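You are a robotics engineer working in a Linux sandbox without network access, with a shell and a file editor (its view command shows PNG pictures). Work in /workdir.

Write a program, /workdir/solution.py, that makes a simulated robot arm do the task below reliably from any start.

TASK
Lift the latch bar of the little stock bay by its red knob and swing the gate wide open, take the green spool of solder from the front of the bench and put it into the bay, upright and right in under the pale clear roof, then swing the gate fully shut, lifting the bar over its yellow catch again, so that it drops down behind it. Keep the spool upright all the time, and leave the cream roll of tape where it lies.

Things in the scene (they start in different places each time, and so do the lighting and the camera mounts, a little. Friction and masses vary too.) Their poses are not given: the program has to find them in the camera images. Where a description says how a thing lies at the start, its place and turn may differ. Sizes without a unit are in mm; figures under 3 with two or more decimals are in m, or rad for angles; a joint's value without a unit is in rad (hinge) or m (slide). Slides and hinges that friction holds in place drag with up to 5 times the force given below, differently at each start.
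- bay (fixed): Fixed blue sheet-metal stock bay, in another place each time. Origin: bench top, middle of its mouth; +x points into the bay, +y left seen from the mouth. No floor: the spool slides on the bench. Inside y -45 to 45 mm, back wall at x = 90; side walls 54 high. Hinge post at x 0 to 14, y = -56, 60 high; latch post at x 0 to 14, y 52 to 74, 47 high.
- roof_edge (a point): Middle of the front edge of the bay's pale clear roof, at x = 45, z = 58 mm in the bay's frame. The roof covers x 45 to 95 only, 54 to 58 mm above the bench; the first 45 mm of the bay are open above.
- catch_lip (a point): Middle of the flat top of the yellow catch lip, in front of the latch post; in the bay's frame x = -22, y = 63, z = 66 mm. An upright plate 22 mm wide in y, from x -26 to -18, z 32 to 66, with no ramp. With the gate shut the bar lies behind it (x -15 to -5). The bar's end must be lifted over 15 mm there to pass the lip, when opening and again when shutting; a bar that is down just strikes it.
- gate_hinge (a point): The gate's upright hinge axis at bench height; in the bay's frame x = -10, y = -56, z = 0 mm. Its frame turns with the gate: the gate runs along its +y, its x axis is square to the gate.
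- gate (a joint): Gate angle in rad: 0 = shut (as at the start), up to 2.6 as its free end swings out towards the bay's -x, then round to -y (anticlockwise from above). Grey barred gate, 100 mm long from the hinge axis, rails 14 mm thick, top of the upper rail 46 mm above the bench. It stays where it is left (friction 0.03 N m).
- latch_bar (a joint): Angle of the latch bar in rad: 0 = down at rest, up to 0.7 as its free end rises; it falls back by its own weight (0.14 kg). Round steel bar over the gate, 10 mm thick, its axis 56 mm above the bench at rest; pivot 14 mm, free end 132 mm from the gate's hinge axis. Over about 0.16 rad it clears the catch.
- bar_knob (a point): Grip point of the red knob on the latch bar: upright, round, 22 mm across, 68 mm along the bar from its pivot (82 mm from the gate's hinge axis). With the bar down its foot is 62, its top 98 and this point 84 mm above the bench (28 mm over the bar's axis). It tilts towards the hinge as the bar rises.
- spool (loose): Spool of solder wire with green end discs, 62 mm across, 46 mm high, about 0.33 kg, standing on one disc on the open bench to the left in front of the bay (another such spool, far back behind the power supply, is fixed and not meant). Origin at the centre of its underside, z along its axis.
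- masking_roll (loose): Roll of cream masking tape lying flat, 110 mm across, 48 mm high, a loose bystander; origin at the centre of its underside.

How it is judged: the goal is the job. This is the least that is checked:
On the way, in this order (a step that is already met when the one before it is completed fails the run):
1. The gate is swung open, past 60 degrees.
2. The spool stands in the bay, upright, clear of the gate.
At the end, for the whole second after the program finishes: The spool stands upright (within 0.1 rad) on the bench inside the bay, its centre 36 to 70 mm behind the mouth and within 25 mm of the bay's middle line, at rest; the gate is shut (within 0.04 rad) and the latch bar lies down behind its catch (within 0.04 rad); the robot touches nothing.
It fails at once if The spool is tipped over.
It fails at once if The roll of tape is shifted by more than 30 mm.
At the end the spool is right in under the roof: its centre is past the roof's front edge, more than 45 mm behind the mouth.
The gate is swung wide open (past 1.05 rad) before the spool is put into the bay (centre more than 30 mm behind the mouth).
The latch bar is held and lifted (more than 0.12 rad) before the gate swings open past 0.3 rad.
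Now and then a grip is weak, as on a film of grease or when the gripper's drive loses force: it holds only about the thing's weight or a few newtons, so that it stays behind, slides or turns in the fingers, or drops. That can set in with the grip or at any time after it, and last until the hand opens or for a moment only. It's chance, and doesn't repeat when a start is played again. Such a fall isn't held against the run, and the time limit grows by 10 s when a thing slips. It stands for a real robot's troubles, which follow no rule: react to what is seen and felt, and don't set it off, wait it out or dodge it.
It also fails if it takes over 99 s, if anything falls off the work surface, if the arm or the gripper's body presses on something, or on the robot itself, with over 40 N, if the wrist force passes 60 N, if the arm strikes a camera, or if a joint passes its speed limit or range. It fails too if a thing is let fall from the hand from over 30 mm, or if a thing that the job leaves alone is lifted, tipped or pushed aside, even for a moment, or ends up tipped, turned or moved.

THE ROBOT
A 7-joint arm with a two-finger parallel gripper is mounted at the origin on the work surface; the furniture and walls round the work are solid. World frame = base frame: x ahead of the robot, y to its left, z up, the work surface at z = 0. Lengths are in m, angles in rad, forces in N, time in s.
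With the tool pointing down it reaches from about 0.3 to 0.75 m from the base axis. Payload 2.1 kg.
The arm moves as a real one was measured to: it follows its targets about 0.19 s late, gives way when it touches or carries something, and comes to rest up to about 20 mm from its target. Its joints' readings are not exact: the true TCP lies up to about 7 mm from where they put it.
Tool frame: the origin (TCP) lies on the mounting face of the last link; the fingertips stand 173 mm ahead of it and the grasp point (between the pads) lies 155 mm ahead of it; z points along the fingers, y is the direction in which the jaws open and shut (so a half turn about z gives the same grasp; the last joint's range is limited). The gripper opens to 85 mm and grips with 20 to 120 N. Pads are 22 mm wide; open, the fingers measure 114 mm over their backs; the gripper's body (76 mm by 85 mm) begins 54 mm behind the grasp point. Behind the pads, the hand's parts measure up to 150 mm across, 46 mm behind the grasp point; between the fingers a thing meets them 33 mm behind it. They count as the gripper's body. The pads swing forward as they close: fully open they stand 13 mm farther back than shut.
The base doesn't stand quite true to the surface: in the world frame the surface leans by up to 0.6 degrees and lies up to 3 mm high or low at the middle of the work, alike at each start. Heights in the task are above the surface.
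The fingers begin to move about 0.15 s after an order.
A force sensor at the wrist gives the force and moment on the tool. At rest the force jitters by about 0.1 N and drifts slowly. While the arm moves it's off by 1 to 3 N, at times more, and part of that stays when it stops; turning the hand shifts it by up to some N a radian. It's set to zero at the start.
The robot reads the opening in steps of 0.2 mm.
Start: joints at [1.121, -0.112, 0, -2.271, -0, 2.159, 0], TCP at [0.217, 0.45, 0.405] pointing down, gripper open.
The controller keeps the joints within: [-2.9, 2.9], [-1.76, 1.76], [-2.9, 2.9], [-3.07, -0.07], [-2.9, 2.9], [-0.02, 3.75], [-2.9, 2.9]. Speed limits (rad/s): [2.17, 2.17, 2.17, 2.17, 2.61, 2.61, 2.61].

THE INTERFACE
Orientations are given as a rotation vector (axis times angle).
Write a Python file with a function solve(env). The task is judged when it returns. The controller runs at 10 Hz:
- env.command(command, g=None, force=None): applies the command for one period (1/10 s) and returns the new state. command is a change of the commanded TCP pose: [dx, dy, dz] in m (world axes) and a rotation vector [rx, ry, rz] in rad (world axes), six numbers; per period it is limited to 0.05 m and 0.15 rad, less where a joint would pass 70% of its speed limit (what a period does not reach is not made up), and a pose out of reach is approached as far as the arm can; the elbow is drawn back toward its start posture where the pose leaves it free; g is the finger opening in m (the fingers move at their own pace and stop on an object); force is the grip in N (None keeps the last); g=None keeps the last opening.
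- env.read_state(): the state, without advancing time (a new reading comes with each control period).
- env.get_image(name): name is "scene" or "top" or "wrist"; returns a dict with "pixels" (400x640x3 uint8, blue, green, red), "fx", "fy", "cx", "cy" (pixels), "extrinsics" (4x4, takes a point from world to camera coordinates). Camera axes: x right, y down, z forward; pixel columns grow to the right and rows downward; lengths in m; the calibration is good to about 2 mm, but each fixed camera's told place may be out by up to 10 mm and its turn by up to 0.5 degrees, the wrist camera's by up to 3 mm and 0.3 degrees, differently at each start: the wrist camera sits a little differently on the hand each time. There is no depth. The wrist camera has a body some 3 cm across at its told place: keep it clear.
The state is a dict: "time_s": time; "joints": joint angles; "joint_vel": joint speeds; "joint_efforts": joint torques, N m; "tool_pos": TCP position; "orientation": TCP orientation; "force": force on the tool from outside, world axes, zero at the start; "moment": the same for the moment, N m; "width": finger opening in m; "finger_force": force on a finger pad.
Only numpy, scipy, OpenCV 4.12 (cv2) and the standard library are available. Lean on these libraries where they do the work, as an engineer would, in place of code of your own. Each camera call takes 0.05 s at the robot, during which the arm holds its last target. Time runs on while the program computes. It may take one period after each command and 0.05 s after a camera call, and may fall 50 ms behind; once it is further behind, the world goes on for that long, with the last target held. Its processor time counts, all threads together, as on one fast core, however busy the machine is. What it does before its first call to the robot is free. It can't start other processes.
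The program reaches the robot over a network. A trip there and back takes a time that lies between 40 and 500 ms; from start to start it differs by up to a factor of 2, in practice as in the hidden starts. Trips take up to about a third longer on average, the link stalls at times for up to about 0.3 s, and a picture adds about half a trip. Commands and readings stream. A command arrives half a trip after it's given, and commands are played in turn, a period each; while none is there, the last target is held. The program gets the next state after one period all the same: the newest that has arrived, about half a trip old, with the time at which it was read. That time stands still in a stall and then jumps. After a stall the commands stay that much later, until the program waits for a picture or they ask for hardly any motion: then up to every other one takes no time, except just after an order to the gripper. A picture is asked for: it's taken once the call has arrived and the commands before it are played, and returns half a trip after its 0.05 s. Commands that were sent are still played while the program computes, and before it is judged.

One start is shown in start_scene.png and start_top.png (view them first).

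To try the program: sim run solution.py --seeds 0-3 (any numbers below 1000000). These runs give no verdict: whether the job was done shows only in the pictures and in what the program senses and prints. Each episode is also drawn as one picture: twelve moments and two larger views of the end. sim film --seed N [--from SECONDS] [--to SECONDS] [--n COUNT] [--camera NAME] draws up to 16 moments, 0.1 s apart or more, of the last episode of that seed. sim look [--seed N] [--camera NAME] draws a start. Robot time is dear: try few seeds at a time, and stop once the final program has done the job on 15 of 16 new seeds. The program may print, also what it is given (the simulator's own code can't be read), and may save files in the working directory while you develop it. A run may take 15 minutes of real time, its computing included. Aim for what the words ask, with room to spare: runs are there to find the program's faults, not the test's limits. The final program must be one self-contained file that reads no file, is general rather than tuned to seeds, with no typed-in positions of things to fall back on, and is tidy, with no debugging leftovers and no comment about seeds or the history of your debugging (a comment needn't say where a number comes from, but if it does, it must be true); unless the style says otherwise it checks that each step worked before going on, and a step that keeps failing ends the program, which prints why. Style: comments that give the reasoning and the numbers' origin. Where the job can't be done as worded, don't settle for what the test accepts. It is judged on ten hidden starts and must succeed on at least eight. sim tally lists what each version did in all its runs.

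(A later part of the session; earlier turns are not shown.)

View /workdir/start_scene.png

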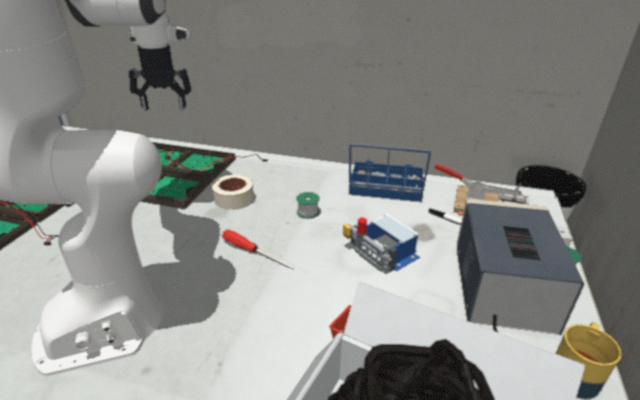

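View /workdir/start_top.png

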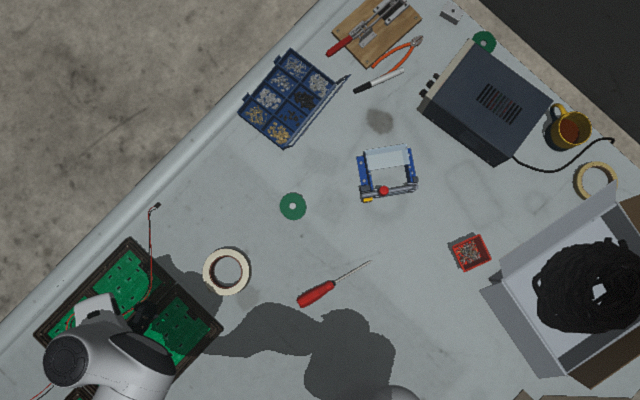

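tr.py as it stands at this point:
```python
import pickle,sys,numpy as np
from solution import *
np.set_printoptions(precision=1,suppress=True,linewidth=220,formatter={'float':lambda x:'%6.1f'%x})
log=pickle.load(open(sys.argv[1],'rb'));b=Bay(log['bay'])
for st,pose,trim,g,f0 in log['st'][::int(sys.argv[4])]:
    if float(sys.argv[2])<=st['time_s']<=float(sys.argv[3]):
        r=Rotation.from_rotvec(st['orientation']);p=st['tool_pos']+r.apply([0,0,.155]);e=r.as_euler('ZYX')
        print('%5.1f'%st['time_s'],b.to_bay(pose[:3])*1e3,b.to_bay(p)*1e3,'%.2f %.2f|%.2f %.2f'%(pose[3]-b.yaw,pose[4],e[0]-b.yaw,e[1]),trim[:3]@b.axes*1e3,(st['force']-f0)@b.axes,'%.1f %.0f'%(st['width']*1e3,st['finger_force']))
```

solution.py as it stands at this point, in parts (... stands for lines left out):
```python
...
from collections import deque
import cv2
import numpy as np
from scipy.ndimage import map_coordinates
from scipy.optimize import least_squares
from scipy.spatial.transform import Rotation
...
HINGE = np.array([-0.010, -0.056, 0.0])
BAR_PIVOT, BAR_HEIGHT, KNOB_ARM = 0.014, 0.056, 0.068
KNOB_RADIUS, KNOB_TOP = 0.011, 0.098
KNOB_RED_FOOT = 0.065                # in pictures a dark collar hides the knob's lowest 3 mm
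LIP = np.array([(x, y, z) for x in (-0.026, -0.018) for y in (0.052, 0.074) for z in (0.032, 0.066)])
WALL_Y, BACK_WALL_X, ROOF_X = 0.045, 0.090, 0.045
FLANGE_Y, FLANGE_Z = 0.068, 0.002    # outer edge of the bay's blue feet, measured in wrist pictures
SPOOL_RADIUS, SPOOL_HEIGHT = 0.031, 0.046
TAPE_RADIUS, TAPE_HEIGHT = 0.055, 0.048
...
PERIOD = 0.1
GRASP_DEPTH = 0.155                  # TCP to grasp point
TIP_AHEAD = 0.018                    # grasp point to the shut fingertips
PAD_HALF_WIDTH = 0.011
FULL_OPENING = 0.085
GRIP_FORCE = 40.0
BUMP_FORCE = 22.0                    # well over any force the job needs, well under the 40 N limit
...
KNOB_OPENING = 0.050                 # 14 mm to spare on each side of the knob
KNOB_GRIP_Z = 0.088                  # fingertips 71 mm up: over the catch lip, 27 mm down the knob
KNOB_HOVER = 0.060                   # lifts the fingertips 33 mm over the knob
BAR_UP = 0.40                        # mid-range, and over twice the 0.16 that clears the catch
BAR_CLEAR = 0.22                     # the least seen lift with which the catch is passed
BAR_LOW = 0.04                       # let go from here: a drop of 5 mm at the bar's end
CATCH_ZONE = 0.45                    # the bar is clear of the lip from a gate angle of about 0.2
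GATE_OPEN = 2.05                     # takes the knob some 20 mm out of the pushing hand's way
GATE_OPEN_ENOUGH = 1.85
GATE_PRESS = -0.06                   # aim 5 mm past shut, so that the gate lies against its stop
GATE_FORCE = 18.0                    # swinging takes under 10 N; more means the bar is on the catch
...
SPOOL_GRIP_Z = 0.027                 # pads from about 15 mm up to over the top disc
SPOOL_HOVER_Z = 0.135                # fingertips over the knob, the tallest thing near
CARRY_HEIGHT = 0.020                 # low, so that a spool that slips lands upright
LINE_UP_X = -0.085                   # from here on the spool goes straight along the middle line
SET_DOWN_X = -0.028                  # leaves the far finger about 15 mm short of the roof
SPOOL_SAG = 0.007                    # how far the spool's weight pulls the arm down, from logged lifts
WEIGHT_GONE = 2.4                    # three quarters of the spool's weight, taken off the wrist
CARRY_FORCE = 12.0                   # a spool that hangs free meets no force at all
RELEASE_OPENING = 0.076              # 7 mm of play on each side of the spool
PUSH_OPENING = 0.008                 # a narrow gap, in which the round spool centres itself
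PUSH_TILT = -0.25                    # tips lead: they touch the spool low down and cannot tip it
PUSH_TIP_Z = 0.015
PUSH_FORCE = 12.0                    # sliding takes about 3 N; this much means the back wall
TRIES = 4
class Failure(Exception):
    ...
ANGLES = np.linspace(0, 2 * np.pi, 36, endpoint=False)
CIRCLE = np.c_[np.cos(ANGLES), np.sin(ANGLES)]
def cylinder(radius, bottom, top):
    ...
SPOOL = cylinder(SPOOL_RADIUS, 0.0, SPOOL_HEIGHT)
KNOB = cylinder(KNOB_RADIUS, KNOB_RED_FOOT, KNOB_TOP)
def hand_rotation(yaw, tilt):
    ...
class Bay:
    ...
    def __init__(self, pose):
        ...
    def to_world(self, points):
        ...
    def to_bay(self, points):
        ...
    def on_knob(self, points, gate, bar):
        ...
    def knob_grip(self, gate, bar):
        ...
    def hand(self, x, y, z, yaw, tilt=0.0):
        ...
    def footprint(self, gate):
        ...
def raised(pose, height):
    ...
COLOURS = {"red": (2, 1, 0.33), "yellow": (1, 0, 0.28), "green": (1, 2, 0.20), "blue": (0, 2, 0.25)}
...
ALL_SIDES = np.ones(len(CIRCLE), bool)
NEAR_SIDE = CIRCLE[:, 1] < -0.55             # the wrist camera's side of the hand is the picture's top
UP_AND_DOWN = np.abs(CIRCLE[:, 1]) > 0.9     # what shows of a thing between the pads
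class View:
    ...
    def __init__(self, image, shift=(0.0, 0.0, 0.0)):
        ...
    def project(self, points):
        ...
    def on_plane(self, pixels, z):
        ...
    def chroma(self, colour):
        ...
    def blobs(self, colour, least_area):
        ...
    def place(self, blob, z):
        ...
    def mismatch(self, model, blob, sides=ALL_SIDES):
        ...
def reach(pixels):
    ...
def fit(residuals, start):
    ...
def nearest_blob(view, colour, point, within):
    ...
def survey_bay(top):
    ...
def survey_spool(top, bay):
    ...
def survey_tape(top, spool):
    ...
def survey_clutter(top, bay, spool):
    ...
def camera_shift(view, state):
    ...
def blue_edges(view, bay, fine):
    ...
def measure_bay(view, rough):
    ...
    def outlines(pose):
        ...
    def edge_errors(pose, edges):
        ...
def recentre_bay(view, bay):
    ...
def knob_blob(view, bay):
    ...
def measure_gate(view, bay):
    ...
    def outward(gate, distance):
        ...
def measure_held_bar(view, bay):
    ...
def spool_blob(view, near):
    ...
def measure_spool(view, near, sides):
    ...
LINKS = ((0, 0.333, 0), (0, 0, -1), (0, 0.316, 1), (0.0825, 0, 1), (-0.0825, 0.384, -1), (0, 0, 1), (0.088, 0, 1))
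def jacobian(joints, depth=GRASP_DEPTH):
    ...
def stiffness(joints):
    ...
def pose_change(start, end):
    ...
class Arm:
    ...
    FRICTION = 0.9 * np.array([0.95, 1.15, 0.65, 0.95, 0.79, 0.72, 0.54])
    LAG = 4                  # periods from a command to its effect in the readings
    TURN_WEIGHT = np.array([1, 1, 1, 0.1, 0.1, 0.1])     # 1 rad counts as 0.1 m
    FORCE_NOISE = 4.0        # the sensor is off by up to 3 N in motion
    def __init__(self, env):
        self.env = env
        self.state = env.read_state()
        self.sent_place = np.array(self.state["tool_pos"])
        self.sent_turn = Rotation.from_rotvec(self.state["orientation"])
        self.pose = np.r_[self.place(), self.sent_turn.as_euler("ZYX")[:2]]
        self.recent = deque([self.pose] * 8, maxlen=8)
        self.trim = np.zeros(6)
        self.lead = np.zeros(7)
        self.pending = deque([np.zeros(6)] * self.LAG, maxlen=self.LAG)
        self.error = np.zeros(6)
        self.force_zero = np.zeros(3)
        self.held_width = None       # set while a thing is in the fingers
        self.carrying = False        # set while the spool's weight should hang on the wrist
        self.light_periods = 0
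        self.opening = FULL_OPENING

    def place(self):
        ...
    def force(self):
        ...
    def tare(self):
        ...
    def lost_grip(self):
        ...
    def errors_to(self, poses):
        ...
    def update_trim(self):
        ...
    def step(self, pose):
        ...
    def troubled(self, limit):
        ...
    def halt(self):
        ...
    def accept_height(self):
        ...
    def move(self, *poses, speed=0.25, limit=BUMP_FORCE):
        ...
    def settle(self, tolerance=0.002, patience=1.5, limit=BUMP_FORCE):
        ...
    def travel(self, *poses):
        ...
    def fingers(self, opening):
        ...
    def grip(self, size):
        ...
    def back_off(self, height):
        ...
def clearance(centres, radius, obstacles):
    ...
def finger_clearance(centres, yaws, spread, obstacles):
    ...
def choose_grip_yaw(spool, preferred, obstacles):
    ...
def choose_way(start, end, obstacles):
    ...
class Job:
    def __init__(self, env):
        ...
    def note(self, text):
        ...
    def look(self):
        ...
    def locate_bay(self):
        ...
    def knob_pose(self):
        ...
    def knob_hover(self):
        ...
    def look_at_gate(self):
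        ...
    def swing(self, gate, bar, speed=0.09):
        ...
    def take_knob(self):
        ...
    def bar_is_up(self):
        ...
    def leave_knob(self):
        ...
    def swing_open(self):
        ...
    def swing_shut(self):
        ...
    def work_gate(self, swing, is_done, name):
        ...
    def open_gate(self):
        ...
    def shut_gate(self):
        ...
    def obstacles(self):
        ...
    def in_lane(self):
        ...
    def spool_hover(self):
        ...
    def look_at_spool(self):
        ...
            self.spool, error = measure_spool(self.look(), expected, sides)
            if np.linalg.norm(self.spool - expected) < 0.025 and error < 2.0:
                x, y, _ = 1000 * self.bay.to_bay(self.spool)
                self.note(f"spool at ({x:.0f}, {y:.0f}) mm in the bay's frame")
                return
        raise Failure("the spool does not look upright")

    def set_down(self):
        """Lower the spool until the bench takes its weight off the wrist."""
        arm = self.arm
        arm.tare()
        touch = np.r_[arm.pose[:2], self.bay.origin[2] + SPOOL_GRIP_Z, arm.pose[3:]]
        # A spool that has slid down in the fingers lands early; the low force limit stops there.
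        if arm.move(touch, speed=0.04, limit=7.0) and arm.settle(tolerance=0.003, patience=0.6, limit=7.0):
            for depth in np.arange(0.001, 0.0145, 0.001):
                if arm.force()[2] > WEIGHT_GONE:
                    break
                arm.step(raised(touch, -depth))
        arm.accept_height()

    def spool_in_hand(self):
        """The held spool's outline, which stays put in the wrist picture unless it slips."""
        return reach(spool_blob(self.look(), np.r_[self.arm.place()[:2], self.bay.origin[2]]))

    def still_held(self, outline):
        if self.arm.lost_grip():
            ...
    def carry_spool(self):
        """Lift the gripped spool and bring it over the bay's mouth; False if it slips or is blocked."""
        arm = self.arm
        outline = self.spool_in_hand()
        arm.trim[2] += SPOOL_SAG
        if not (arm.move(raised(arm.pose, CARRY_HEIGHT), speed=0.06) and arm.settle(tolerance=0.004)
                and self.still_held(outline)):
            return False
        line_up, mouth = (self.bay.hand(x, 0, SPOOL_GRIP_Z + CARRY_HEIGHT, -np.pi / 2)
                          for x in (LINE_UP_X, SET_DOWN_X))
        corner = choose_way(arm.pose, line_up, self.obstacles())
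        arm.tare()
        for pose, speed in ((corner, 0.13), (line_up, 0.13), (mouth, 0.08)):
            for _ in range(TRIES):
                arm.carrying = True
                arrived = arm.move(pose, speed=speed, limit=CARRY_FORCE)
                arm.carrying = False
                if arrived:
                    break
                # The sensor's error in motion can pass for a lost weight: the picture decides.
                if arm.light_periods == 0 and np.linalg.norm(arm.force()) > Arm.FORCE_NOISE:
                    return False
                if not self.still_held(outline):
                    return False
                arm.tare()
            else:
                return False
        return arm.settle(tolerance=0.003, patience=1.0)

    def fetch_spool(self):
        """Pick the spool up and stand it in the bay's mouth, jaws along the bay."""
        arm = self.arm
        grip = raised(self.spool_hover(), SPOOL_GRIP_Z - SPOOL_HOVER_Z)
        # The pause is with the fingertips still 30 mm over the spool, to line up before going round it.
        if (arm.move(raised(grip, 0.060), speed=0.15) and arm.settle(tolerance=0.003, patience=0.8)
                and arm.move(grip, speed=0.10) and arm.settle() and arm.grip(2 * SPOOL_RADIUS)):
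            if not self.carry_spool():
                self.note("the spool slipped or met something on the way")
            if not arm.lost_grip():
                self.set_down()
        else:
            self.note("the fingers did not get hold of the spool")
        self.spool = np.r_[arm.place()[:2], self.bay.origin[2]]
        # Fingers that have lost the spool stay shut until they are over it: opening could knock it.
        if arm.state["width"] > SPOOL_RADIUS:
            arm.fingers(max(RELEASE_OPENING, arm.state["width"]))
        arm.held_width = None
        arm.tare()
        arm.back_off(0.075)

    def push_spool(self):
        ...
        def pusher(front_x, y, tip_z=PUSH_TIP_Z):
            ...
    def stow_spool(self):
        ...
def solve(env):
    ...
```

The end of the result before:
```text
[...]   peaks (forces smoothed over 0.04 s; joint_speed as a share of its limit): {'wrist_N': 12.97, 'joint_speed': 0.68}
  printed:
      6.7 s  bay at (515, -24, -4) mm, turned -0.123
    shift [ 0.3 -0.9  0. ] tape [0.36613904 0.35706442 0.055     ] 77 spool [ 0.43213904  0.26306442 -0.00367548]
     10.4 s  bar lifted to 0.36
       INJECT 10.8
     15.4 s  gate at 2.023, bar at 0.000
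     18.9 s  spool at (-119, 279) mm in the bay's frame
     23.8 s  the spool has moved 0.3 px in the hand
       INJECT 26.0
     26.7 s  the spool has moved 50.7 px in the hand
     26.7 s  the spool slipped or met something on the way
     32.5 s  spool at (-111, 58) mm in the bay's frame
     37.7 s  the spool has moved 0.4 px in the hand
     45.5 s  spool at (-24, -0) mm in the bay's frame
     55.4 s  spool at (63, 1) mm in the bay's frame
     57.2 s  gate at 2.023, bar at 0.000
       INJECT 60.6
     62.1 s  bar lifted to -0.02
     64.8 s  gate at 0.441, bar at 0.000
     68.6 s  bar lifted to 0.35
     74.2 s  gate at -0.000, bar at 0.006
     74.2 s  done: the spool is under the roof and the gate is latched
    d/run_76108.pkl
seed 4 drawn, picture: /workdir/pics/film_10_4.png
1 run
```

```bash
cd /workdir; python3 tr.py d/run_44189.pkl 37 43 2; python3 - <<'E'
import pickle,numpy as np
from solution import *
log=pickle.load(open('d/run_44189.pkl','rb'));o=[]
for n,im,st in log['img']:
    if 26<st['time_s']<51 and st['width']<.07:
        P=im['pixels'].copy();v=View(im);b=spool_blob(v,st['tool_pos']*[1,1,0]);cv2.polylines(P,[b.astype(np.int32)],True,(0,0,255));cv2.putText(P,'%.1f'%st['time_s'],(5,25),0,.8,(0,0,255),2);o.append(P)
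cv2.imwrite('m.png',np.vstack([np.hstack(o[i:i+2]) for i in (0,2,4)]))
E
```

View /workdir/m.png

```text
 37.0 [ -59.9  298.8   27.0] [ -62.2  296.9   30.1] -0.35 0.00|-0.35 0.00 [   1.3    2.7    5.9] [   0.1   -0.2   -1.1] 85.0 0
 37.2 [ -59.9  298.8   27.0] [ -61.6  297.5   27.7] -0.35 0.00|-0.35 0.00 [   2.2    3.4    5.8] [   0.0   -0.2   -0.9] 85.0 0
 37.4 [ -59.9  298.8   27.0] [ -57.7  300.5   29.8] -0.35 0.00|-0.35 -0.00 [   1.2    2.6    5.6] [   0.1    0.3   -0.6] 85.0 0
 37.6 [ -59.9  298.8   27.0] [ -56.8  301.2   29.9] -0.35 0.00|-0.35 -0.00 [  -0.5    1.3    3.9] [  -0.2    0.0   -0.8] 72.7 0
 37.8 [ -59.9  298.8   27.0] [ -57.0  300.9   30.1] -0.35 0.00|-0.35 -0.00 [  -0.9    1.1    3.0] [   0.1    0.0    1.8] 60.6 44
 38.3 [ -59.9  298.8   29.7] [ -57.6  300.6   29.0] -0.35 0.00|-0.35 -0.00 [  -1.8    0.4    9.7] [   0.6    0.8    0.2] 61.2 9
 38.5 [ -59.9  298.8   38.6] [ -57.7  300.6   30.1] -0.35 0.00|-0.35 -0.00 [  -2.7   -0.3   10.3] [   0.2    0.3   -2.2] 61.2 9
 38.7 [ -59.9  298.8   45.7] [ -58.7  299.6   39.8] -0.35 0.00|-0.35 0.00 [  -2.9   -0.4   10.0] [   0.5   -0.1   -0.7] 61.2 7
 38.9 [ -59.9  298.8   47.0] [ -59.2  299.2   49.2] -0.35 0.00|-0.35 -0.00 [  -3.1   -0.5    9.9] [  -0.0    0.6   -1.7] 61.1 9
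 39.1 [ -59.9  298.8   47.0] [ -59.8  298.7   52.1] -0.35 0.00|-0.35 -0.00 [  -3.2   -0.6    7.3] [   0.5    0.3   -1.3] 61.1 9
 39.3 [ -59.9  298.8   47.0] [ -59.9  298.7   52.1] -0.35 0.00|-0.35 -0.00 [  -3.0   -0.3    5.4] [   0.8    0.6   -0.4] 61.1 9
 39.5 [ -59.9  298.8   47.0] [ -59.9  298.6   52.1] -0.35 0.00|-0.35 -0.00 [  -3.1   -0.4    4.6] [   0.5    0.2    0.2] 61.1 10
 39.7 [ -59.9  298.8   47.0] [ -60.0  298.7   51.6] -0.35 0.00|-0.35 -0.00 [  -3.1   -0.3    2.4] [   0.1    0.2    0.3] 61.1 10
 39.9 [ -59.9  298.8   47.0] [ -60.1  298.8   50.3] -0.35 0.00|-0.35 -0.00 [  -3.0   -0.2    1.4] [  -0.0    0.1    0.2] 61.1 11
 40.4 [ -59.9  298.8   45.2] [ -60.3  298.9   47.1] -0.35 0.00|-0.35 -0.00 [  -2.9   -0.3    2.2] [   0.3    0.0    0.1] 61.1 9
 40.5 [ -59.9  298.8   39.0] [ -60.3  298.9   46.4] -0.35 0.00|-0.35 -0.00 [  -2.7   -0.3    1.9] [  -0.0    0.0   -0.1] 61.1 9
 40.8 [ -59.9  298.8   31.4] [ -60.3  298.9   41.9] -0.35 0.00|-0.35 -0.00 [  -2.6   -0.3    1.4] [   0.0   -0.0    0.2] 61.2 9
 41.0 [ -59.9  298.8   27.4] [ -60.4  298.9   33.7] -0.35 0.00|-0.35 -0.00 [  -2.5   -0.4    2.1] [   0.8    0.7   -0.1] 61.2 9
 41.1 [ -59.9  298.8   27.0] [ -60.6  298.8   28.1] -0.35 0.00|-0.35 -0.00 [  -2.1   -0.3    1.9] [   0.4    0.1    0.1] 61.2 9
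 41.3 [ -59.9  298.8   26.0] [ -60.5  298.7   27.2] -0.35 0.00|-0.35 -0.00 [  -2.0   -0.2    1.7] [   0.0    0.2   -0.2] 61.2 9
 41.5 [ -59.9  298.8   24.0] [ -60.4  298.6   26.9] -0.35 0.00|-0.35 -0.00 [  -1.8   -0.2    1.9] [  -0.1    0.2    0.1] 61.2 9
 41.7 [ -59.9  298.8   22.0] [ -60.1  298.5   25.6] -0.35 0.00|-0.35 -0.00 [  -1.7   -0.1    1.8] [   0.1    0.4   -0.0] 61.2 9
 41.9 [ -59.9  298.8   20.0] [ -59.9  298.4   23.7] -0.35 0.00|-0.35 -0.00 [  -1.8    0.1    1.8] [   0.2    0.5   -0.4] 61.2 9
 42.0 [ -59.9  298.8   18.0] [ -59.8  298.4   22.6] -0.35 0.00|-0.35 -0.00 [  -1.8    0.2    1.9] [   0.1    0.1   -0.5] 61.2 9
 42.4 [ -59.9  298.8   16.0] [ -59.8  298.4   18.8] -0.35 0.00|-0.35 -0.00 [  -1.8    0.4    1.8] [  -0.0   -0.1   -0.4] 61.2 9
 42.5 [ -59.9  298.8   14.0] [ -59.8  298.3   17.9] -0.35 0.00|-0.35 -0.00 [  -1.9    0.5    1.8] [   0.1   -0.2   -0.3] 61.2 9
 42.8 [ -59.9  298.8   17.9] [ -59.8  298.4   16.6] -0.35 0.00|-0.35 -0.00 [  -1.9    0.7   -2.8] [  -0.2   -0.6    2.7] 61.2 11
 42.9 [ -59.9  298.8   17.9] [ -59.7  298.5   16.6] -0.35 0.00|-0.35 -0.00 [  -2.0    0.8   -2.1] [  -0.4   -0.9    1.8] 61.2 10
```

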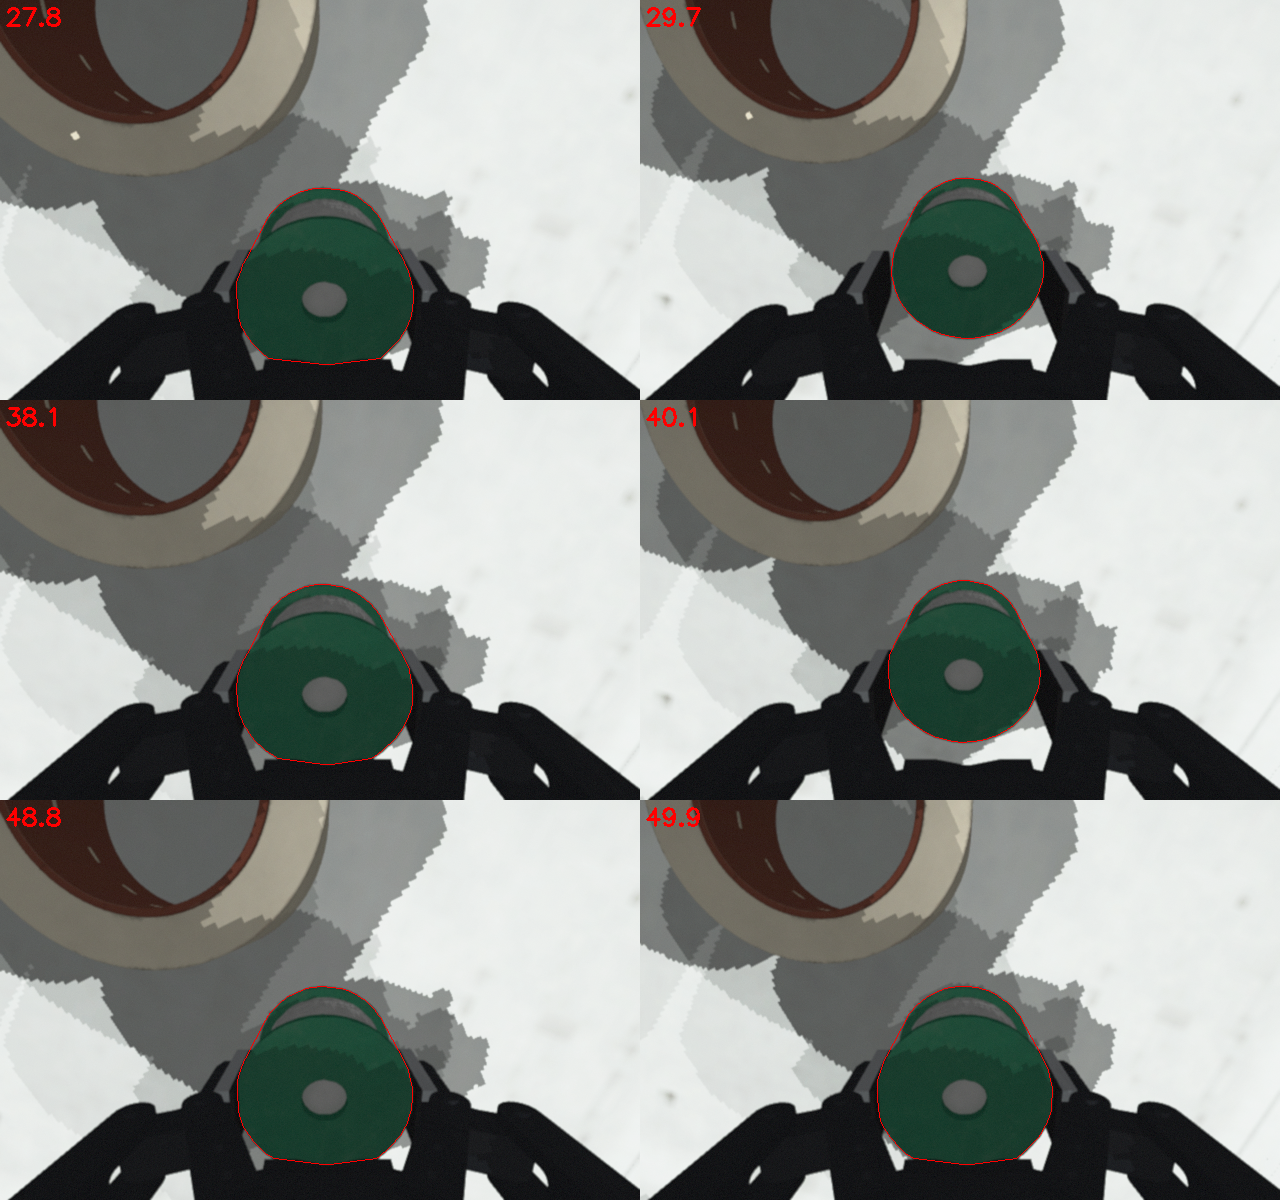

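```bash
cd /workdir; python3 - <<'E'
s=open('solution.py').read()
def rep(a,b):
    global s
    assert s.count(a)==1,(s.count(a),a); s=s.replace(a,b)
rep('''                if arm.light_periods == 0 and np.linalg.norm(arm.force()) > Arm.FORCE_NOISE:
                    return False
''','')
a=s.index("    def set_down(self):");b=s.index("    def spool_in_hand(")
s=s[:a]+'''    def set_down(self, hangs_free):
        """Lower the hand to its gripping height, then on until the bench takes the spool's weight."""
        arm = self.arm
        arm.tare()
        touch = np.r_[arm.pose[:2], self.bay.origin[2] + SPOOL_GRIP_Z, arm.pose[3:]]
        # A spool that has slid down in the fingers lands early; twice its weight stops the move.
        lowered = arm.move(touch, speed=0.04, limit=7.0) and arm.settle(0.003, patience=0.6, limit=7.0)
        if lowered and hangs_free:
            for depth in np.arange(0.001, SPOOL_SAG + 0.0075, 0.001):    # 7 mm for height errors
                if arm.force()[2] > WEIGHT_GONE:
                    break
                arm.step(raised(touch, -depth))
        arm.accept_height()

'''+s[b:]
rep('''            if not self.carry_spool():
''','''            arrived = self.carry_spool()
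            if not arrived:
''')
rep("self.set_down()","self.set_down(hangs_free=arrived)")
rep("        self.error = np.zeros(6)\n","")
open('solution.py','w').write(s)
E
cat solution.py; awk 'length>110' solution.py
```

```text
"""Open the stock bay's latched gate, put the spool in under the roof, latch the gate again.

Plan
  1. The top camera finds bay, spool and tape roughly; the wrist camera measures them closely.
  2. The hand holds the red knob and moves as if it were part of the latch bar.
  3. Round the 62 mm spool the fingers measure 91 mm, more than the bay is wide, and the roof is
     too low for them. So the spool is set down in the mouth and slid in with the fingertips.
  4. Every step is checked in a picture, and done again from what is seen if it did not work.

Lengths are in m, angles in rad, forces in N. Sizes of things are from the task's description,
unless a comment says otherwise. A hand pose is (x, y, z, yaw, tilt): the grasp point, the turn
of the downward tool about the vertical, and its lean about the axis along which the jaws shut.
"""
from collections import deque

import cv2
import numpy as np
from scipy.ndimage import map_coordinates
from scipy.optimize import least_squares
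from scipy.spatial.transform import Rotation

# ---- The things; the bay's parts are in the bay's frame
HINGE = np.array([-0.010, -0.056, 0.0])
BAR_PIVOT, BAR_HEIGHT, KNOB_ARM = 0.014, 0.056, 0.068
KNOB_RADIUS, KNOB_TOP = 0.011, 0.098
KNOB_RED_FOOT = 0.065                # in pictures a dark collar hides the knob's lowest 3 mm
LIP = np.array([(x, y, z) for x in (-0.026, -0.018) for y in (0.052, 0.074) for z in (0.032, 0.066)])
WALL_Y, BACK_WALL_X, ROOF_X = 0.045, 0.090, 0.045
FLANGE_Y, FLANGE_Z = 0.068, 0.002    # outer edge of the bay's blue feet, measured in wrist pictures
SPOOL_RADIUS, SPOOL_HEIGHT = 0.031, 0.046
TAPE_RADIUS, TAPE_HEIGHT = 0.055, 0.048

# ---- The hand
PERIOD = 0.1
GRASP_DEPTH = 0.155                  # TCP to grasp point
TIP_AHEAD = 0.018                    # grasp point to the shut fingertips
PAD_HALF_WIDTH = 0.011
FULL_OPENING = 0.085
GRIP_FORCE = 40.0
BUMP_FORCE = 22.0                    # well over any force the job needs, well under the 40 N limit

# ---- Working the gate
KNOB_OPENING = 0.050                 # 14 mm to spare on each side of the knob
KNOB_GRIP_Z = 0.088                  # fingertips 71 mm up: over the catch lip, 27 mm down the knob
KNOB_HOVER = 0.060                   # lifts the fingertips 33 mm over the knob
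BAR_UP = 0.40                        # mid-range, and over twice the 0.16 that clears the catch
BAR_CLEAR = 0.22                     # the least seen lift with which the catch is passed
BAR_LOW = 0.04                       # let go from here: a drop of 5 mm at the bar's end
CATCH_ZONE = 0.45                    # the bar is clear of the lip from a gate angle of about 0.2
GATE_OPEN = 2.05                     # takes the knob some 20 mm out of the pushing hand's way
GATE_OPEN_ENOUGH = 1.85
GATE_PRESS = -0.06                   # aim 5 mm past shut, so that the gate lies against its stop
GATE_FORCE = 18.0                    # swinging takes under 10 N; more means the bar is on the catch

# ---- Moving the spool
SPOOL_GRIP_Z = 0.027                 # pads from about 15 mm up to over the top disc
SPOOL_HOVER_Z = 0.135                # fingertips over the knob, the tallest thing near
CARRY_HEIGHT = 0.020                 # low, so that a spool that slips lands upright
LINE_UP_X = -0.085                   # from here on the spool goes straight along the middle line
SET_DOWN_X = -0.028                  # leaves the far finger about 15 mm short of the roof
SPOOL_SAG = 0.007                    # how far the spool's weight pulls the arm down, from logged lifts
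WEIGHT_GONE = 2.4                    # three quarters of the spool's weight, taken off the wrist
CARRY_FORCE = 12.0                   # a spool that hangs free meets no force at all
RELEASE_OPENING = 0.076              # 7 mm of play on each side of the spool
PUSH_OPENING = 0.008                 # a narrow gap, in which the round spool centres itself
PUSH_TILT = -0.25                    # tips lead: they touch the spool low down and cannot tip it
PUSH_TIP_Z = 0.015
PUSH_FORCE = 12.0                    # sliding takes about 3 N; this much means the back wall

TRIES = 4


class Failure(Exception):
    """A step that cannot be done; the message says why."""


# ======================================================================== geometry

ANGLES = np.linspace(0, 2 * np.pi, 36, endpoint=False)
CIRCLE = np.c_[np.cos(ANGLES), np.sin(ANGLES)]


def cylinder(radius, bottom, top):
    """Points on the two rims of an upright cylinder."""
    return np.vstack([np.c_[radius * CIRCLE, np.full(len(CIRCLE), z)] for z in (bottom, top)])


SPOOL = cylinder(SPOOL_RADIUS, 0.0, SPOOL_HEIGHT)
KNOB = cylinder(KNOB_RADIUS, KNOB_RED_FOOT, KNOB_TOP)


def hand_rotation(yaw, tilt):
    return Rotation.from_euler("ZYX", [yaw, tilt, np.pi])


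class Bay:
    """The bay's pose (x, y, z, yaw) in the world, and the motion of its gate and latch bar."""

    def __init__(self, pose):
        self.pose = np.array(pose, float)
        self.origin, self.yaw = self.pose[:3], self.pose[3]
        self.axes = Rotation.from_euler("z", self.yaw).as_matrix()

    def to_world(self, points):
        return np.asarray(points) @ self.axes.T + self.origin

    def to_bay(self, points):
        return (np.asarray(points) - self.origin) @ self.axes

    def on_knob(self, points, gate, bar):
        """World places of points given from the bench under the knob, as with the bar down."""
        lifted = Rotation.from_euler("x", bar).apply(np.asarray(points) + [0, KNOB_ARM, -BAR_HEIGHT])
        swung = Rotation.from_euler("z", gate).apply(lifted + [0, BAR_PIVOT, BAR_HEIGHT])
        return self.to_world(swung + HINGE)

    def knob_grip(self, gate, bar):
        """The hand pose on the knob: jaws square to the gate, leaning with the bar."""
        return np.r_[self.on_knob([0, 0, KNOB_GRIP_Z], gate, bar), self.yaw + gate - np.pi / 2, bar]

    def hand(self, x, y, z, yaw, tilt=0.0):
        """A hand pose given in the bay's frame."""
        return np.r_[self.to_world([x, y, z]), self.yaw + yaw, tilt]

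    def footprint(self, gate):
        """Discs (x, y, radius) in the world that cover the bay, its catch and its gate."""
        discs = [(-0.022, 0.063, 0.012), (0.007, 0.063, 0.013), (0.007, -0.056, 0.010)]
        discs += [(x, y, 0.006) for x in np.linspace(0.005, 0.09, 8) for y in (-0.05, 0.05)]
        discs += [(HINGE[0] - s * np.sin(gate), HINGE[1] + s * np.cos(gate), KNOB_RADIUS)
                  for s in np.linspace(0, 0.125, 9)]
        discs = np.array(discs)
        return np.c_[self.to_world(discs * [1, 1, 0])[:, :2], discs[:, 2]]


def raised(pose, height):
    return pose + [0, 0, height, 0, 0]


# ======================================================================== seeing

# Each colour is a difference of two channels (0 blue, 1 green, 2 red). Taken as a share of their
# sum it hardly changes in the arm's hard shadows; the last number is the least share that counts.
COLOURS = {"red": (2, 1, 0.33), "yellow": (1, 0, 0.28), "green": (1, 2, 0.20), "blue": (0, 2, 0.25)}

# A convex thing's outline is compared with its model by how far each reaches in the picture in
# the directions CIRCLE. Where a part is hidden, only the directions of the free sides are used.
ALL_SIDES = np.ones(len(CIRCLE), bool)
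NEAR_SIDE = CIRCLE[:, 1] < -0.55             # the wrist camera's side of the hand is the picture's top
UP_AND_DOWN = np.abs(CIRCLE[:, 1]) > 0.9     # what shows of a thing between the pads


class View:
    """One picture with its camera. `shift` corrects the camera's told place, in its own axes."""

    def __init__(self, image, shift=(0.0, 0.0, 0.0)):
        self.pixels = image["pixels"].astype(np.float32)
        self.focal = np.array([image["fx"], image["fy"]])
        self.centre = np.array([image["cx"], image["cy"]])
        self.turn = np.asarray(image["extrinsics"])[:3, :3]
        self.offset = np.asarray(image["extrinsics"])[:3, 3] + shift
        self.eye = -self.turn.T @ self.offset

    def project(self, points):
        local = np.asarray(points) @ self.turn.T + self.offset
        return local[..., :2] / local[..., 2:] * self.focal + self.centre

    def on_plane(self, pixels, z):
        """World points at height z that the given pixels show."""
        flat = (np.asarray(pixels) - self.centre) / self.focal
        rays = np.concatenate([flat, np.ones_like(flat[..., :1])], axis=-1) @ self.turn
        return self.eye + rays * (z - self.eye[2]) / rays[..., 2:]

    def chroma(self, colour):
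        """A colour's strength, plain and as a share (the 20 keeps noise in black parts down)."""
        more, less = (self.pixels[..., channel] for channel in COLOURS[colour][:2])
        plain = more - less
        if colour in ("green", "blue"):      # both have little red: the stronger channel decides
            plain = np.minimum(plain, 3 * (more - self.pixels[..., 1 - COLOURS[colour][0]]))
        return plain, plain / (more + less + 20)

    def blobs(self, colour, least_area):
        """The patches of a colour, each as the pixels of its convex outline."""
        plain, share = (cv2.resize(cv2.GaussianBlur(c, (0, 0), 0.6), None, fx=2, fy=2)
                        for c in self.chroma(colour))
        # A blurred edge lies where the colour has half its strength, whatever is behind it.
        peak = cv2.dilate(plain, np.ones((9, 9), np.uint8))
        near = cv2.dilate((share > COLOURS[colour][2]).astype(np.uint8), np.ones((5, 5), np.uint8))
        mask = near & (plain > 0.5 * peak)
        # Closing heals the seams that this leaves where a shadow crosses the thing.
        mask = cv2.morphologyEx(mask, cv2.MORPH_CLOSE, np.ones((7, 7), np.uint8))
        contours, _ = cv2.findContours(mask, cv2.RETR_EXTERNAL, cv2.CHAIN_APPROX_SIMPLE)
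        return [(cv2.convexHull(c)[:, 0] / 2 - 0.25).astype(np.float32)
                for c in contours if cv2.contourArea(c) / 4 > least_area]

    def place(self, blob, z):
        """Where a blob's middle is, if it lies at height z."""
        moments = cv2.moments(blob)
        return self.on_plane(np.array([moments["m10"], moments["m01"]]) / moments["m00"], z)

    def mismatch(self, model, blob, sides=ALL_SIDES):
        """Pixels by which the model's outline reaches past the blob's, for each direction."""
        errors = (reach(self.project(model)) - reach(blob))[sides]
        if sides.all():      # rounded edges and the lighting shrink a blob evenly, by up to 3 px
            errors -= np.clip(errors.mean(), -1.0, 3.0)
        return errors


def reach(pixels):
    return (pixels @ CIRCLE.T).max(axis=0)


def fit(residuals, start):
    """Robust fit; returns the parameters and the median residual in pixels."""
    result = least_squares(residuals, start, loss="soft_l1", x_scale="jac", ftol=1e-4, max_nfev=30)
    return result.x, np.median(np.abs(result.fun))


def nearest_blob(view, colour, point, within):
    blobs = view.blobs(colour, 30)
    distances = [np.linalg.norm(view.place(blob, point[2]) - point) for blob in blobs]
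    if not blobs or min(distances) > within:
        raise Failure(f"the bay's {colour} part is not where the last picture showed it")
    return blobs[int(np.argmin(distances))]


def survey_bay(top):
    """Rough bay pose: a red and a yellow spot, spaced as knob and lip are, with blue feet behind."""
    knob_in_bay = Bay(np.zeros(4)).on_knob([0, 0, 0.090], 0, 0)
    span = (LIP.mean(axis=0) - knob_in_bay)[:2]
    feet = [(x, y, 0) for x in np.linspace(0.025, 0.085, 7) for y in (-0.058, 0.058)]
    blue = cv2.dilate(top.chroma("blue")[1], np.ones((5, 5), np.uint8)) > COLOURS["blue"][2]
    lips = [top.place(blob, 0.058) for blob in top.blobs("yellow", 12) if cv2.contourArea(blob) < 150]
    knobs = [top.place(blob, 0.090) for blob in top.blobs("red", 40) if cv2.contourArea(blob) < 250]
    best, best_share = None, 0.5
    for knob in knobs:
        for lip in lips:
            seen = (lip - knob)[:2]
            if abs(np.linalg.norm(seen) - np.linalg.norm(span)) > 0.008:
                continue
            yaw = np.angle(complex(*seen) / complex(*span))
            bay = Bay(np.r_[knob - Bay([0, 0, 0, yaw]).to_world(knob_in_bay), yaw])
            share = map_coordinates(blue, top.project(bay.to_world(feet)).T[::-1], order=0).mean()
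            if share > best_share:
                best, best_share = bay, share
    if best is None:
        raise Failure("the top camera does not show the bay")
    return best


def survey_spool(top, bay):
    """Rough spool place: the green disc of the right size nearest the bay and not behind it."""
    found = []
    for blob in top.blobs("green", 200):
        rim = top.on_plane(blob, SPOOL_HEIGHT)[:, :2].astype(np.float32)
        centre, radius = cv2.minEnclosingCircle(rim)
        is_disc = cv2.contourArea(rim) > 0.8 * np.pi * radius ** 2
        place = np.r_[centre, 0.0]
        if is_disc and abs(radius - SPOOL_RADIUS) < 0.007 and bay.to_bay(place)[0] < BACK_WALL_X:
            found.append(place)
    if not found:
        raise Failure("the top camera does not show the spool")
    return min(found, key=lambda place: np.linalg.norm(place - bay.origin))


def survey_tape(top, spool):
    """Rough tape place, or None if it is far from the spool.

    The cream can match the bench, so a ring filter looks for the brown core (38 mm in radius,
    measured in pictures) in a plan view round the spool, at 2 mm a cell.
    """
    steps = np.arange(-0.30, 0.30, 0.002)
    plan = np.dstack(np.meshgrid(spool[0] + steps, spool[1] + steps, TAPE_HEIGHT))
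    brown = cv2.remap(np.clip(top.chroma("red")[1], 0, 0.15), top.project(plan).astype(np.float32),
                      None, cv2.INTER_LINEAR)
    radius = 0.002 * np.hypot(*np.mgrid[-27:28, -27:28])
    core = (radius > 0.033) & (radius < 0.039)
    plain = (radius < 0.020) | ((radius > 0.043) & (radius < 0.053))
    score = cv2.filter2D(brown, -1, core / core.sum() - plain / plain.sum())
    _, best, _, (column, row) = cv2.minMaxLoc(score)
    return plan[row, column] * [1, 1, 0] if best > 0.035 else None


def survey_clutter(top, bay, spool):
    """Points on the outlines of blue and red things near the way (parts rack, screwdriver)."""
    mask = np.uint8(sum(top.chroma(colour)[1] > COLOURS[colour][2] for colour in ("blue", "red")))
    contours, _ = cv2.findContours(mask, cv2.RETR_EXTERNAL, cv2.CHAIN_APPROX_NONE)
    points = top.on_plane(np.vstack([c[::4, 0] for c in contours if len(c) > 20]), 0.03)
    x, y, _ = bay.to_bay(points).T
    is_bay = (np.abs(x - 0.035) < 0.075) & (np.abs(y) < 0.085)
    near = np.linalg.norm(points - (spool + bay.origin) / 2, axis=1) < 0.28
    return points[near & ~is_bay]


def camera_shift(view, state):
    """The wrist camera's mount error, from where it shows the black pads' inner tip corners."""
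    width = state["width"]
    # The pads ride on 57 mm links; this arc gives the stated 13 mm between open and shut.
    setback = 0.057 - np.sqrt(0.057 ** 2 - (width / 2 - 0.006) ** 2)
< truncated lines 298-647 >
...s at the spool's bearing less the yaw, and ends at 2.9.
    turns = turns[np.abs(np.arctan2(spool[1], spool[0]) - preferred - turns) < 2.65]
    room = finger_clearance(spool[:2], preferred + turns, 0.050, obstacles)
    return preferred + turns[np.argmax(np.minimum(room, 0.030) - 0.003 * np.abs(turns))]


def choose_way(start, end, obstacles):
    """The corner of the shortest two-leg carry that keeps 20 mm from everything, or the most."""
    steps = np.arange(-0.08, 0.081, 0.01)
    corners = (start + end) / 2 + [(x, y, 0, 0, 0) for x in steps for y in steps]
    u = np.linspace(0, 1, 10)[:, None, None]
    ways = np.vstack([start + u * (corners - start), corners + u * (end - corners)])
    room = np.minimum(clearance(ways[..., :2], SPOOL_RADIUS, obstacles),
                      finger_clearance(ways[..., :2], ways[..., 3], 0.040, obstacles))
    legs = np.linalg.norm(np.diff(ways[..., :2], axis=0), axis=-1)
    crowding = (np.maximum(0, 0.020 - room[1:]) ** 2 * legs).sum(axis=0)
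    unevenness = np.abs(legs[0] - legs[-1])          # equal legs share the turn of the hand evenly
    return corners[np.argmin(legs.sum(axis=0) + 2e4 * crowding + 0.1 * unevenness)]


# ======================================================================== the job

class Job:
    def __init__(self, env):
        self.env = env
        self.arm = Arm(env)
        self.shift = np.zeros(3)
        top = View(env.get_image("top"))
        self.bay = survey_bay(top)
        self.spool = survey_spool(top, self.bay)
        self.bystanders = np.array([(x, y, 0.005) for x, y, _ in survey_clutter(top, self.bay, self.spool)]
                                   ).reshape(-1, 3)
        tape = survey_tape(top, self.spool)
        if tape is not None:
            self.bystanders = np.vstack([self.bystanders, [*tape[:2], TAPE_RADIUS]])
        self.gate, self.bar, self.knob_offset = 0.0, 0.0, np.zeros(5)

    def note(self, text):
        print(f"{self.arm.state['time_s']:5.1f} s  {text}")

    def look(self):
        return View(self.env.get_image("wrist"), self.shift)

    def locate_bay(self):
        """Measure the bay with the wrist camera, which sits 70 mm off the hand's axis, over it."""
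        rough = self.bay
        self.arm.opening = KNOB_OPENING
        for _ in range(TRIES):
            expected = self.bay
            # The lean brings the lip well inside the picture; the fingertips show against bare bench.
            self.arm.travel(expected.hand(0.015, -0.045, 0.175, -np.pi / 2, 0.10))
            image = self.env.get_image("wrist")
            self.shift = camera_shift(View(image), self.env.read_state())
            self.bay, error = measure_bay(View(image, self.shift), expected)
            # From far off centre a wall hides its own foot, so look again from the right place.
            if error < 1.0 and np.linalg.norm((self.bay.origin - expected.origin)[:2]) < 0.015:
                break
        else:
            raise Failure("the wrist pictures do not match the bay")
        # The latch is checked from over the knob at the end; looking from there now, when it is
        # known to be shut, makes the arm's and the camera's errors cancel in that check.
        self.arm.travel(self.knob_hover())
        self.bay = recentre_bay(self.look(), self.bay)
        # The top camera is out by much the same amount everywhere on the bench.
        top_error = self.bay.on_knob([0, 0, 0], 0, 0) - rough.on_knob([0, 0, 0], 0, 0)
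        self.spool = self.spool + top_error
        self.bystanders[:, :2] += top_error[:2]
        x, y, z = 1000 * self.bay.origin
        self.note(f"bay at ({x:.0f}, {y:.0f}, {z:.0f}) mm, turned {self.bay.yaw:.3f}")

    # ---- gate

    def knob_pose(self):
        return self.bay.knob_grip(self.gate, max(self.bar, 0.0)) + self.knob_offset

    def knob_hover(self):
        return raised(self.bay.knob_grip(self.gate, 0.0) + self.knob_offset, KNOB_HOVER)

    def look_at_gate(self):
        """Measure gate and bar from over the knob, going after it if it is somewhere else."""
        self.arm.opening = KNOB_OPENING
        for _ in range(TRIES):
            expected = self.gate
            self.arm.travel(self.knob_hover())
            self.gate, self.bar, self.knob_offset = measure_gate(self.look(), self.bay)
            if abs(self.gate - expected) < 0.15:
                break
        self.note(f"gate at {self.gate:.3f}, bar at {self.bar:.3f}")

    def swing(self, gate, bar, speed=0.09):
        """Move the held knob to new gate and bar angles; its seen offset fades on the way."""
        shares = np.linspace(0, 1, 16)[1:]
        start, change = np.array([self.gate, self.bar]), np.array([gate - self.gate, bar - self.bar])
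        fade = min(1.0, abs(change[0]))
        path = [self.bay.knob_grip(*(start + u * change)) + (1 - u * fade) * self.knob_offset
                for u in shares]
        done = self.arm.move(*path, speed=speed, limit=GATE_FORCE)
        self.gate, self.bar, self.knob_offset = gate, bar, (1 - fade) * self.knob_offset
        if not done:
            self.gate = self.arm.pose[3] - self.bay.yaw + np.pi / 2
            self.note("the knob slipped or the gate is blocked")
        return done

    def take_knob(self):
        arm = self.arm
        if not (arm.move(raised(self.knob_pose(), 0.035), self.knob_pose(), speed=0.10) and arm.settle()):
            return False
        return arm.grip(2 * KNOB_RADIUS)

    def bar_is_up(self):
        """A weak grip leaves the bar behind while the hand rises, so look before passing the catch."""
        if not self.arm.settle(tolerance=0.004, patience=1.0):
            return False
        bar = measure_held_bar(self.look(), self.bay)
        self.note(f"bar lifted to {bar:.2f}")
        return bar > BAR_CLEAR

    def leave_knob(self):
        self.arm.fingers(KNOB_OPENING)
        self.arm.back_off(0.035)
        self.gate = max(self.gate, 0.0)

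    def swing_open(self):
        if self.gate < CATCH_ZONE:
            if not (self.swing(self.gate, BAR_UP, speed=0.05) and self.bar_is_up()
                    and self.swing(CATCH_ZONE, BAR_UP)):
                return
        if self.swing(GATE_OPEN, BAR_LOW):
            self.arm.settle(tolerance=0.004, patience=0.8)

    def swing_shut(self):
        if (self.swing(min(self.gate, CATCH_ZONE), BAR_UP) and self.bar_is_up()
                and self.swing(GATE_PRESS, BAR_UP, speed=0.05) and self.arm.settle(patience=0.7)
                and self.swing(GATE_PRESS, BAR_LOW, speed=0.05)):
            self.arm.settle(patience=0.8)

    def work_gate(self, swing, is_done, name):
        for _ in range(TRIES):
            if self.take_knob():
                swing()
            self.leave_knob()
            self.look_at_gate()
            if is_done():
                return
        raise Failure(f"the gate would not {name}")

    def open_gate(self):
        self.work_gate(self.swing_open, lambda: self.gate > GATE_OPEN_ENOUGH, "open")

    def shut_gate(self):
        # A bar that is down lies either behind the lip (gate within 0.03) or before it (past 0.19),
        # and one on the lip stands at 0.16: the limits lie halfway between these cases.
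        self.look_at_gate()
        self.work_gate(self.swing_shut, lambda: self.gate < 0.10 and self.bar < 0.08, "latch")

    # ---- spool

    def obstacles(self):
        return np.vstack([self.bay.footprint(self.gate), self.bystanders])

    def in_lane(self):
        """Whether the spool stands where a straight push takes it between the bay's walls."""
        x, y, _ = self.bay.to_bay(self.spool)
        return x > SET_DOWN_X - 0.025 and abs(y) < WALL_Y - SPOOL_RADIUS + 0.004

    def spool_hover(self):
        if self.in_lane():       # from behind, turned ready to push
            x, y, _ = self.bay.to_bay(self.spool)
            return self.bay.hand(x - 0.050, y, SPOOL_HOVER_Z, 0.0)
        yaw = choose_grip_yaw(self.spool, self.bay.yaw - np.pi / 2, self.obstacles())
        return np.r_[self.spool + [0, 0, SPOOL_HOVER_Z], yaw, 0.0]

    def look_at_spool(self):
        """Measure the spool from above, going after it if it is somewhere else."""
        self.arm.opening = FULL_OPENING
        for _ in range(TRIES):
            # In the bay the roof hides the far part of the spool.
            expected, sides = self.spool, NEAR_SIDE if self.in_lane() else ALL_SIDES
            self.arm.travel(self.spool_hover())
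            self.spool, error = measure_spool(self.look(), expected, sides)
            if np.linalg.norm(self.spool - expected) < 0.025 and error < 2.0:
                x, y, _ = 1000 * self.bay.to_bay(self.spool)
                self.note(f"spool at ({x:.0f}, {y:.0f}) mm in the bay's frame")
                return
        raise Failure("the spool does not look upright")

    def set_down(self, hangs_free):
        """Lower the hand to its gripping height, then on until the bench takes the spool's weight."""
        arm = self.arm
        arm.tare()
        touch = np.r_[arm.pose[:2], self.bay.origin[2] + SPOOL_GRIP_Z, arm.pose[3:]]
        # A spool that has slid down in the fingers lands early; twice its weight stops the move.
        lowered = arm.move(touch, speed=0.04, limit=7.0) and arm.settle(0.003, patience=0.6, limit=7.0)
        if lowered and hangs_free:
            for depth in np.arange(0.001, SPOOL_SAG + 0.0075, 0.001):    # 7 mm for height errors
                if arm.force()[2] > WEIGHT_GONE:
                    break
                arm.step(raised(touch, -depth))
        arm.accept_height()

    def spool_in_hand(self):
        """The held spool's outline, which stays put in the wrist picture unless it slips."""
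        return reach(spool_blob(self.look(), np.r_[self.arm.place()[:2], self.bay.origin[2]]))

    def still_held(self, outline):
        if self.arm.lost_grip():
            return False
        moved = np.abs(self.spool_in_hand() - outline).max()
        self.note(f"the spool has moved {moved:.1f} px in the hand")
        return moved < 5.0       # left on the bench, its top disc would look 14 px smaller in radius

    def carry_spool(self):
        """Lift the gripped spool and bring it over the bay's mouth; False if it slips or is blocked."""
        arm = self.arm
        outline = self.spool_in_hand()
        arm.trim[2] += SPOOL_SAG
        if not (arm.move(raised(arm.pose, CARRY_HEIGHT), speed=0.06) and arm.settle(tolerance=0.004)
                and self.still_held(outline)):
            return False
        line_up, mouth = (self.bay.hand(x, 0, SPOOL_GRIP_Z + CARRY_HEIGHT, -np.pi / 2)
                          for x in (LINE_UP_X, SET_DOWN_X))
        corner = choose_way(arm.pose, line_up, self.obstacles())
        arm.tare()
        for pose, speed in ((corner, 0.13), (line_up, 0.13), (mouth, 0.08)):
            for _ in range(TRIES):
                arm.carrying = True
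                arrived = arm.move(pose, speed=speed, limit=CARRY_FORCE)
                arm.carrying = False
                if arrived:
                    break
                # The sensor's error in motion can pass for a lost weight: the picture decides.
                if not self.still_held(outline):
                    return False
                arm.tare()
            else:
                return False
        return arm.settle(tolerance=0.003, patience=1.0)

    def fetch_spool(self):
        """Pick the spool up and stand it in the bay's mouth, jaws along the bay."""
        arm = self.arm
        grip = raised(self.spool_hover(), SPOOL_GRIP_Z - SPOOL_HOVER_Z)
        # The pause is with the fingertips still 30 mm over the spool, to line up before going round it.
        if (arm.move(raised(grip, 0.060), speed=0.15) and arm.settle(tolerance=0.003, patience=0.8)
                and arm.move(grip, speed=0.10) and arm.settle() and arm.grip(2 * SPOOL_RADIUS)):
            arrived = self.carry_spool()
            if not arrived:
                self.note("the spool slipped or met something on the way")
            if not arm.lost_grip():
                self.set_down(hangs_free=arrived)
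        else:
            self.note("the fingers did not get hold of the spool")
        self.spool = np.r_[arm.place()[:2], self.bay.origin[2]]
        # Fingers that have lost the spool stay shut until they are over it: opening could knock it.
        if arm.state["width"] > SPOOL_RADIUS:
            arm.fingers(max(RELEASE_OPENING, arm.state["width"]))
        arm.held_width = None
        arm.tare()
        arm.back_off(0.075)

    def push_spool(self):
        """Slide the spool to the back wall with the fingertips."""
        arm = self.arm
        x, y, _ = self.bay.to_bay(self.spool)

        def pusher(front_x, y, tip_z=PUSH_TIP_Z):
            """The hand pose that puts the fingertips' leading edge at front_x."""
            lean = -PUSH_TILT
            return self.bay.hand(front_x - PAD_HALF_WIDTH * np.cos(lean) - TIP_AHEAD * np.sin(lean), y,
                                 tip_z + TIP_AHEAD * np.cos(lean), 0.0, PUSH_TILT)

        behind = x - SPOOL_RADIUS - 0.012
        # The wire lies about 4 mm inside the discs' rims (seen in pictures), and the tips meet it.
        end = BACK_WALL_X - 2 * SPOOL_RADIUS + 0.004
        arm.opening = PUSH_OPENING
        if not (arm.move(pusher(behind, y, 0.075), speed=0.15) and arm.settle(tolerance=0.004, patience=0.8)
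                and arm.move(pusher(behind, y), speed=0.10) and arm.settle(tolerance=0.003, patience=1.0)):
            self.note("the fingers met something behind the spool")
        else:
            arm.tare()
            if arm.move(pusher(end, y / 3), speed=0.05, limit=PUSH_FORCE):
                arm.settle(patience=0.8, limit=PUSH_FORCE)
            reached = self.bay.to_bay(arm.place())[0] - self.bay.to_bay(pusher(0, 0)[:3])[0]
            self.spool = self.bay.to_world([max(x, reached + SPOOL_RADIUS - 0.004), y / 3, 0])
            # Back first: the top disc overhangs the fingertips.
            if not (arm.move(pusher(reached - 0.025, y / 3), speed=0.08) and arm.settle(tolerance=0.010)):
                raise Failure("the fingers are caught in the bay")
        arm.back_off(0.085)

    def stow_spool(self):
        for _ in range(2 * TRIES):
            self.look_at_spool()
            if not self.in_lane():
                self.fetch_spool()
            elif self.bay.to_bay(self.spool)[0] < ROOF_X + 0.006:      # 6 mm for the camera's error
                self.push_spool()
            else:
                return
        raise Failure("the spool would not go into the bay")


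def solve(env):
    try:
        job = Job(env)
        job.locate_bay()
        job.open_gate()
        job.stow_spool()
        job.shut_gate()
        job.note("done: the spool is under the roof and the gate is latched")
    except Failure as reason:
        print(f"stopped: {reason}")
LINKS = ((0, 0.333, 0), (0, 0, -1), (0, 0.316, 1), (0.0825, 0, 1), (-0.0825, 0.384, -1), (0, 0, 1), (0.088, 0, 1))
```

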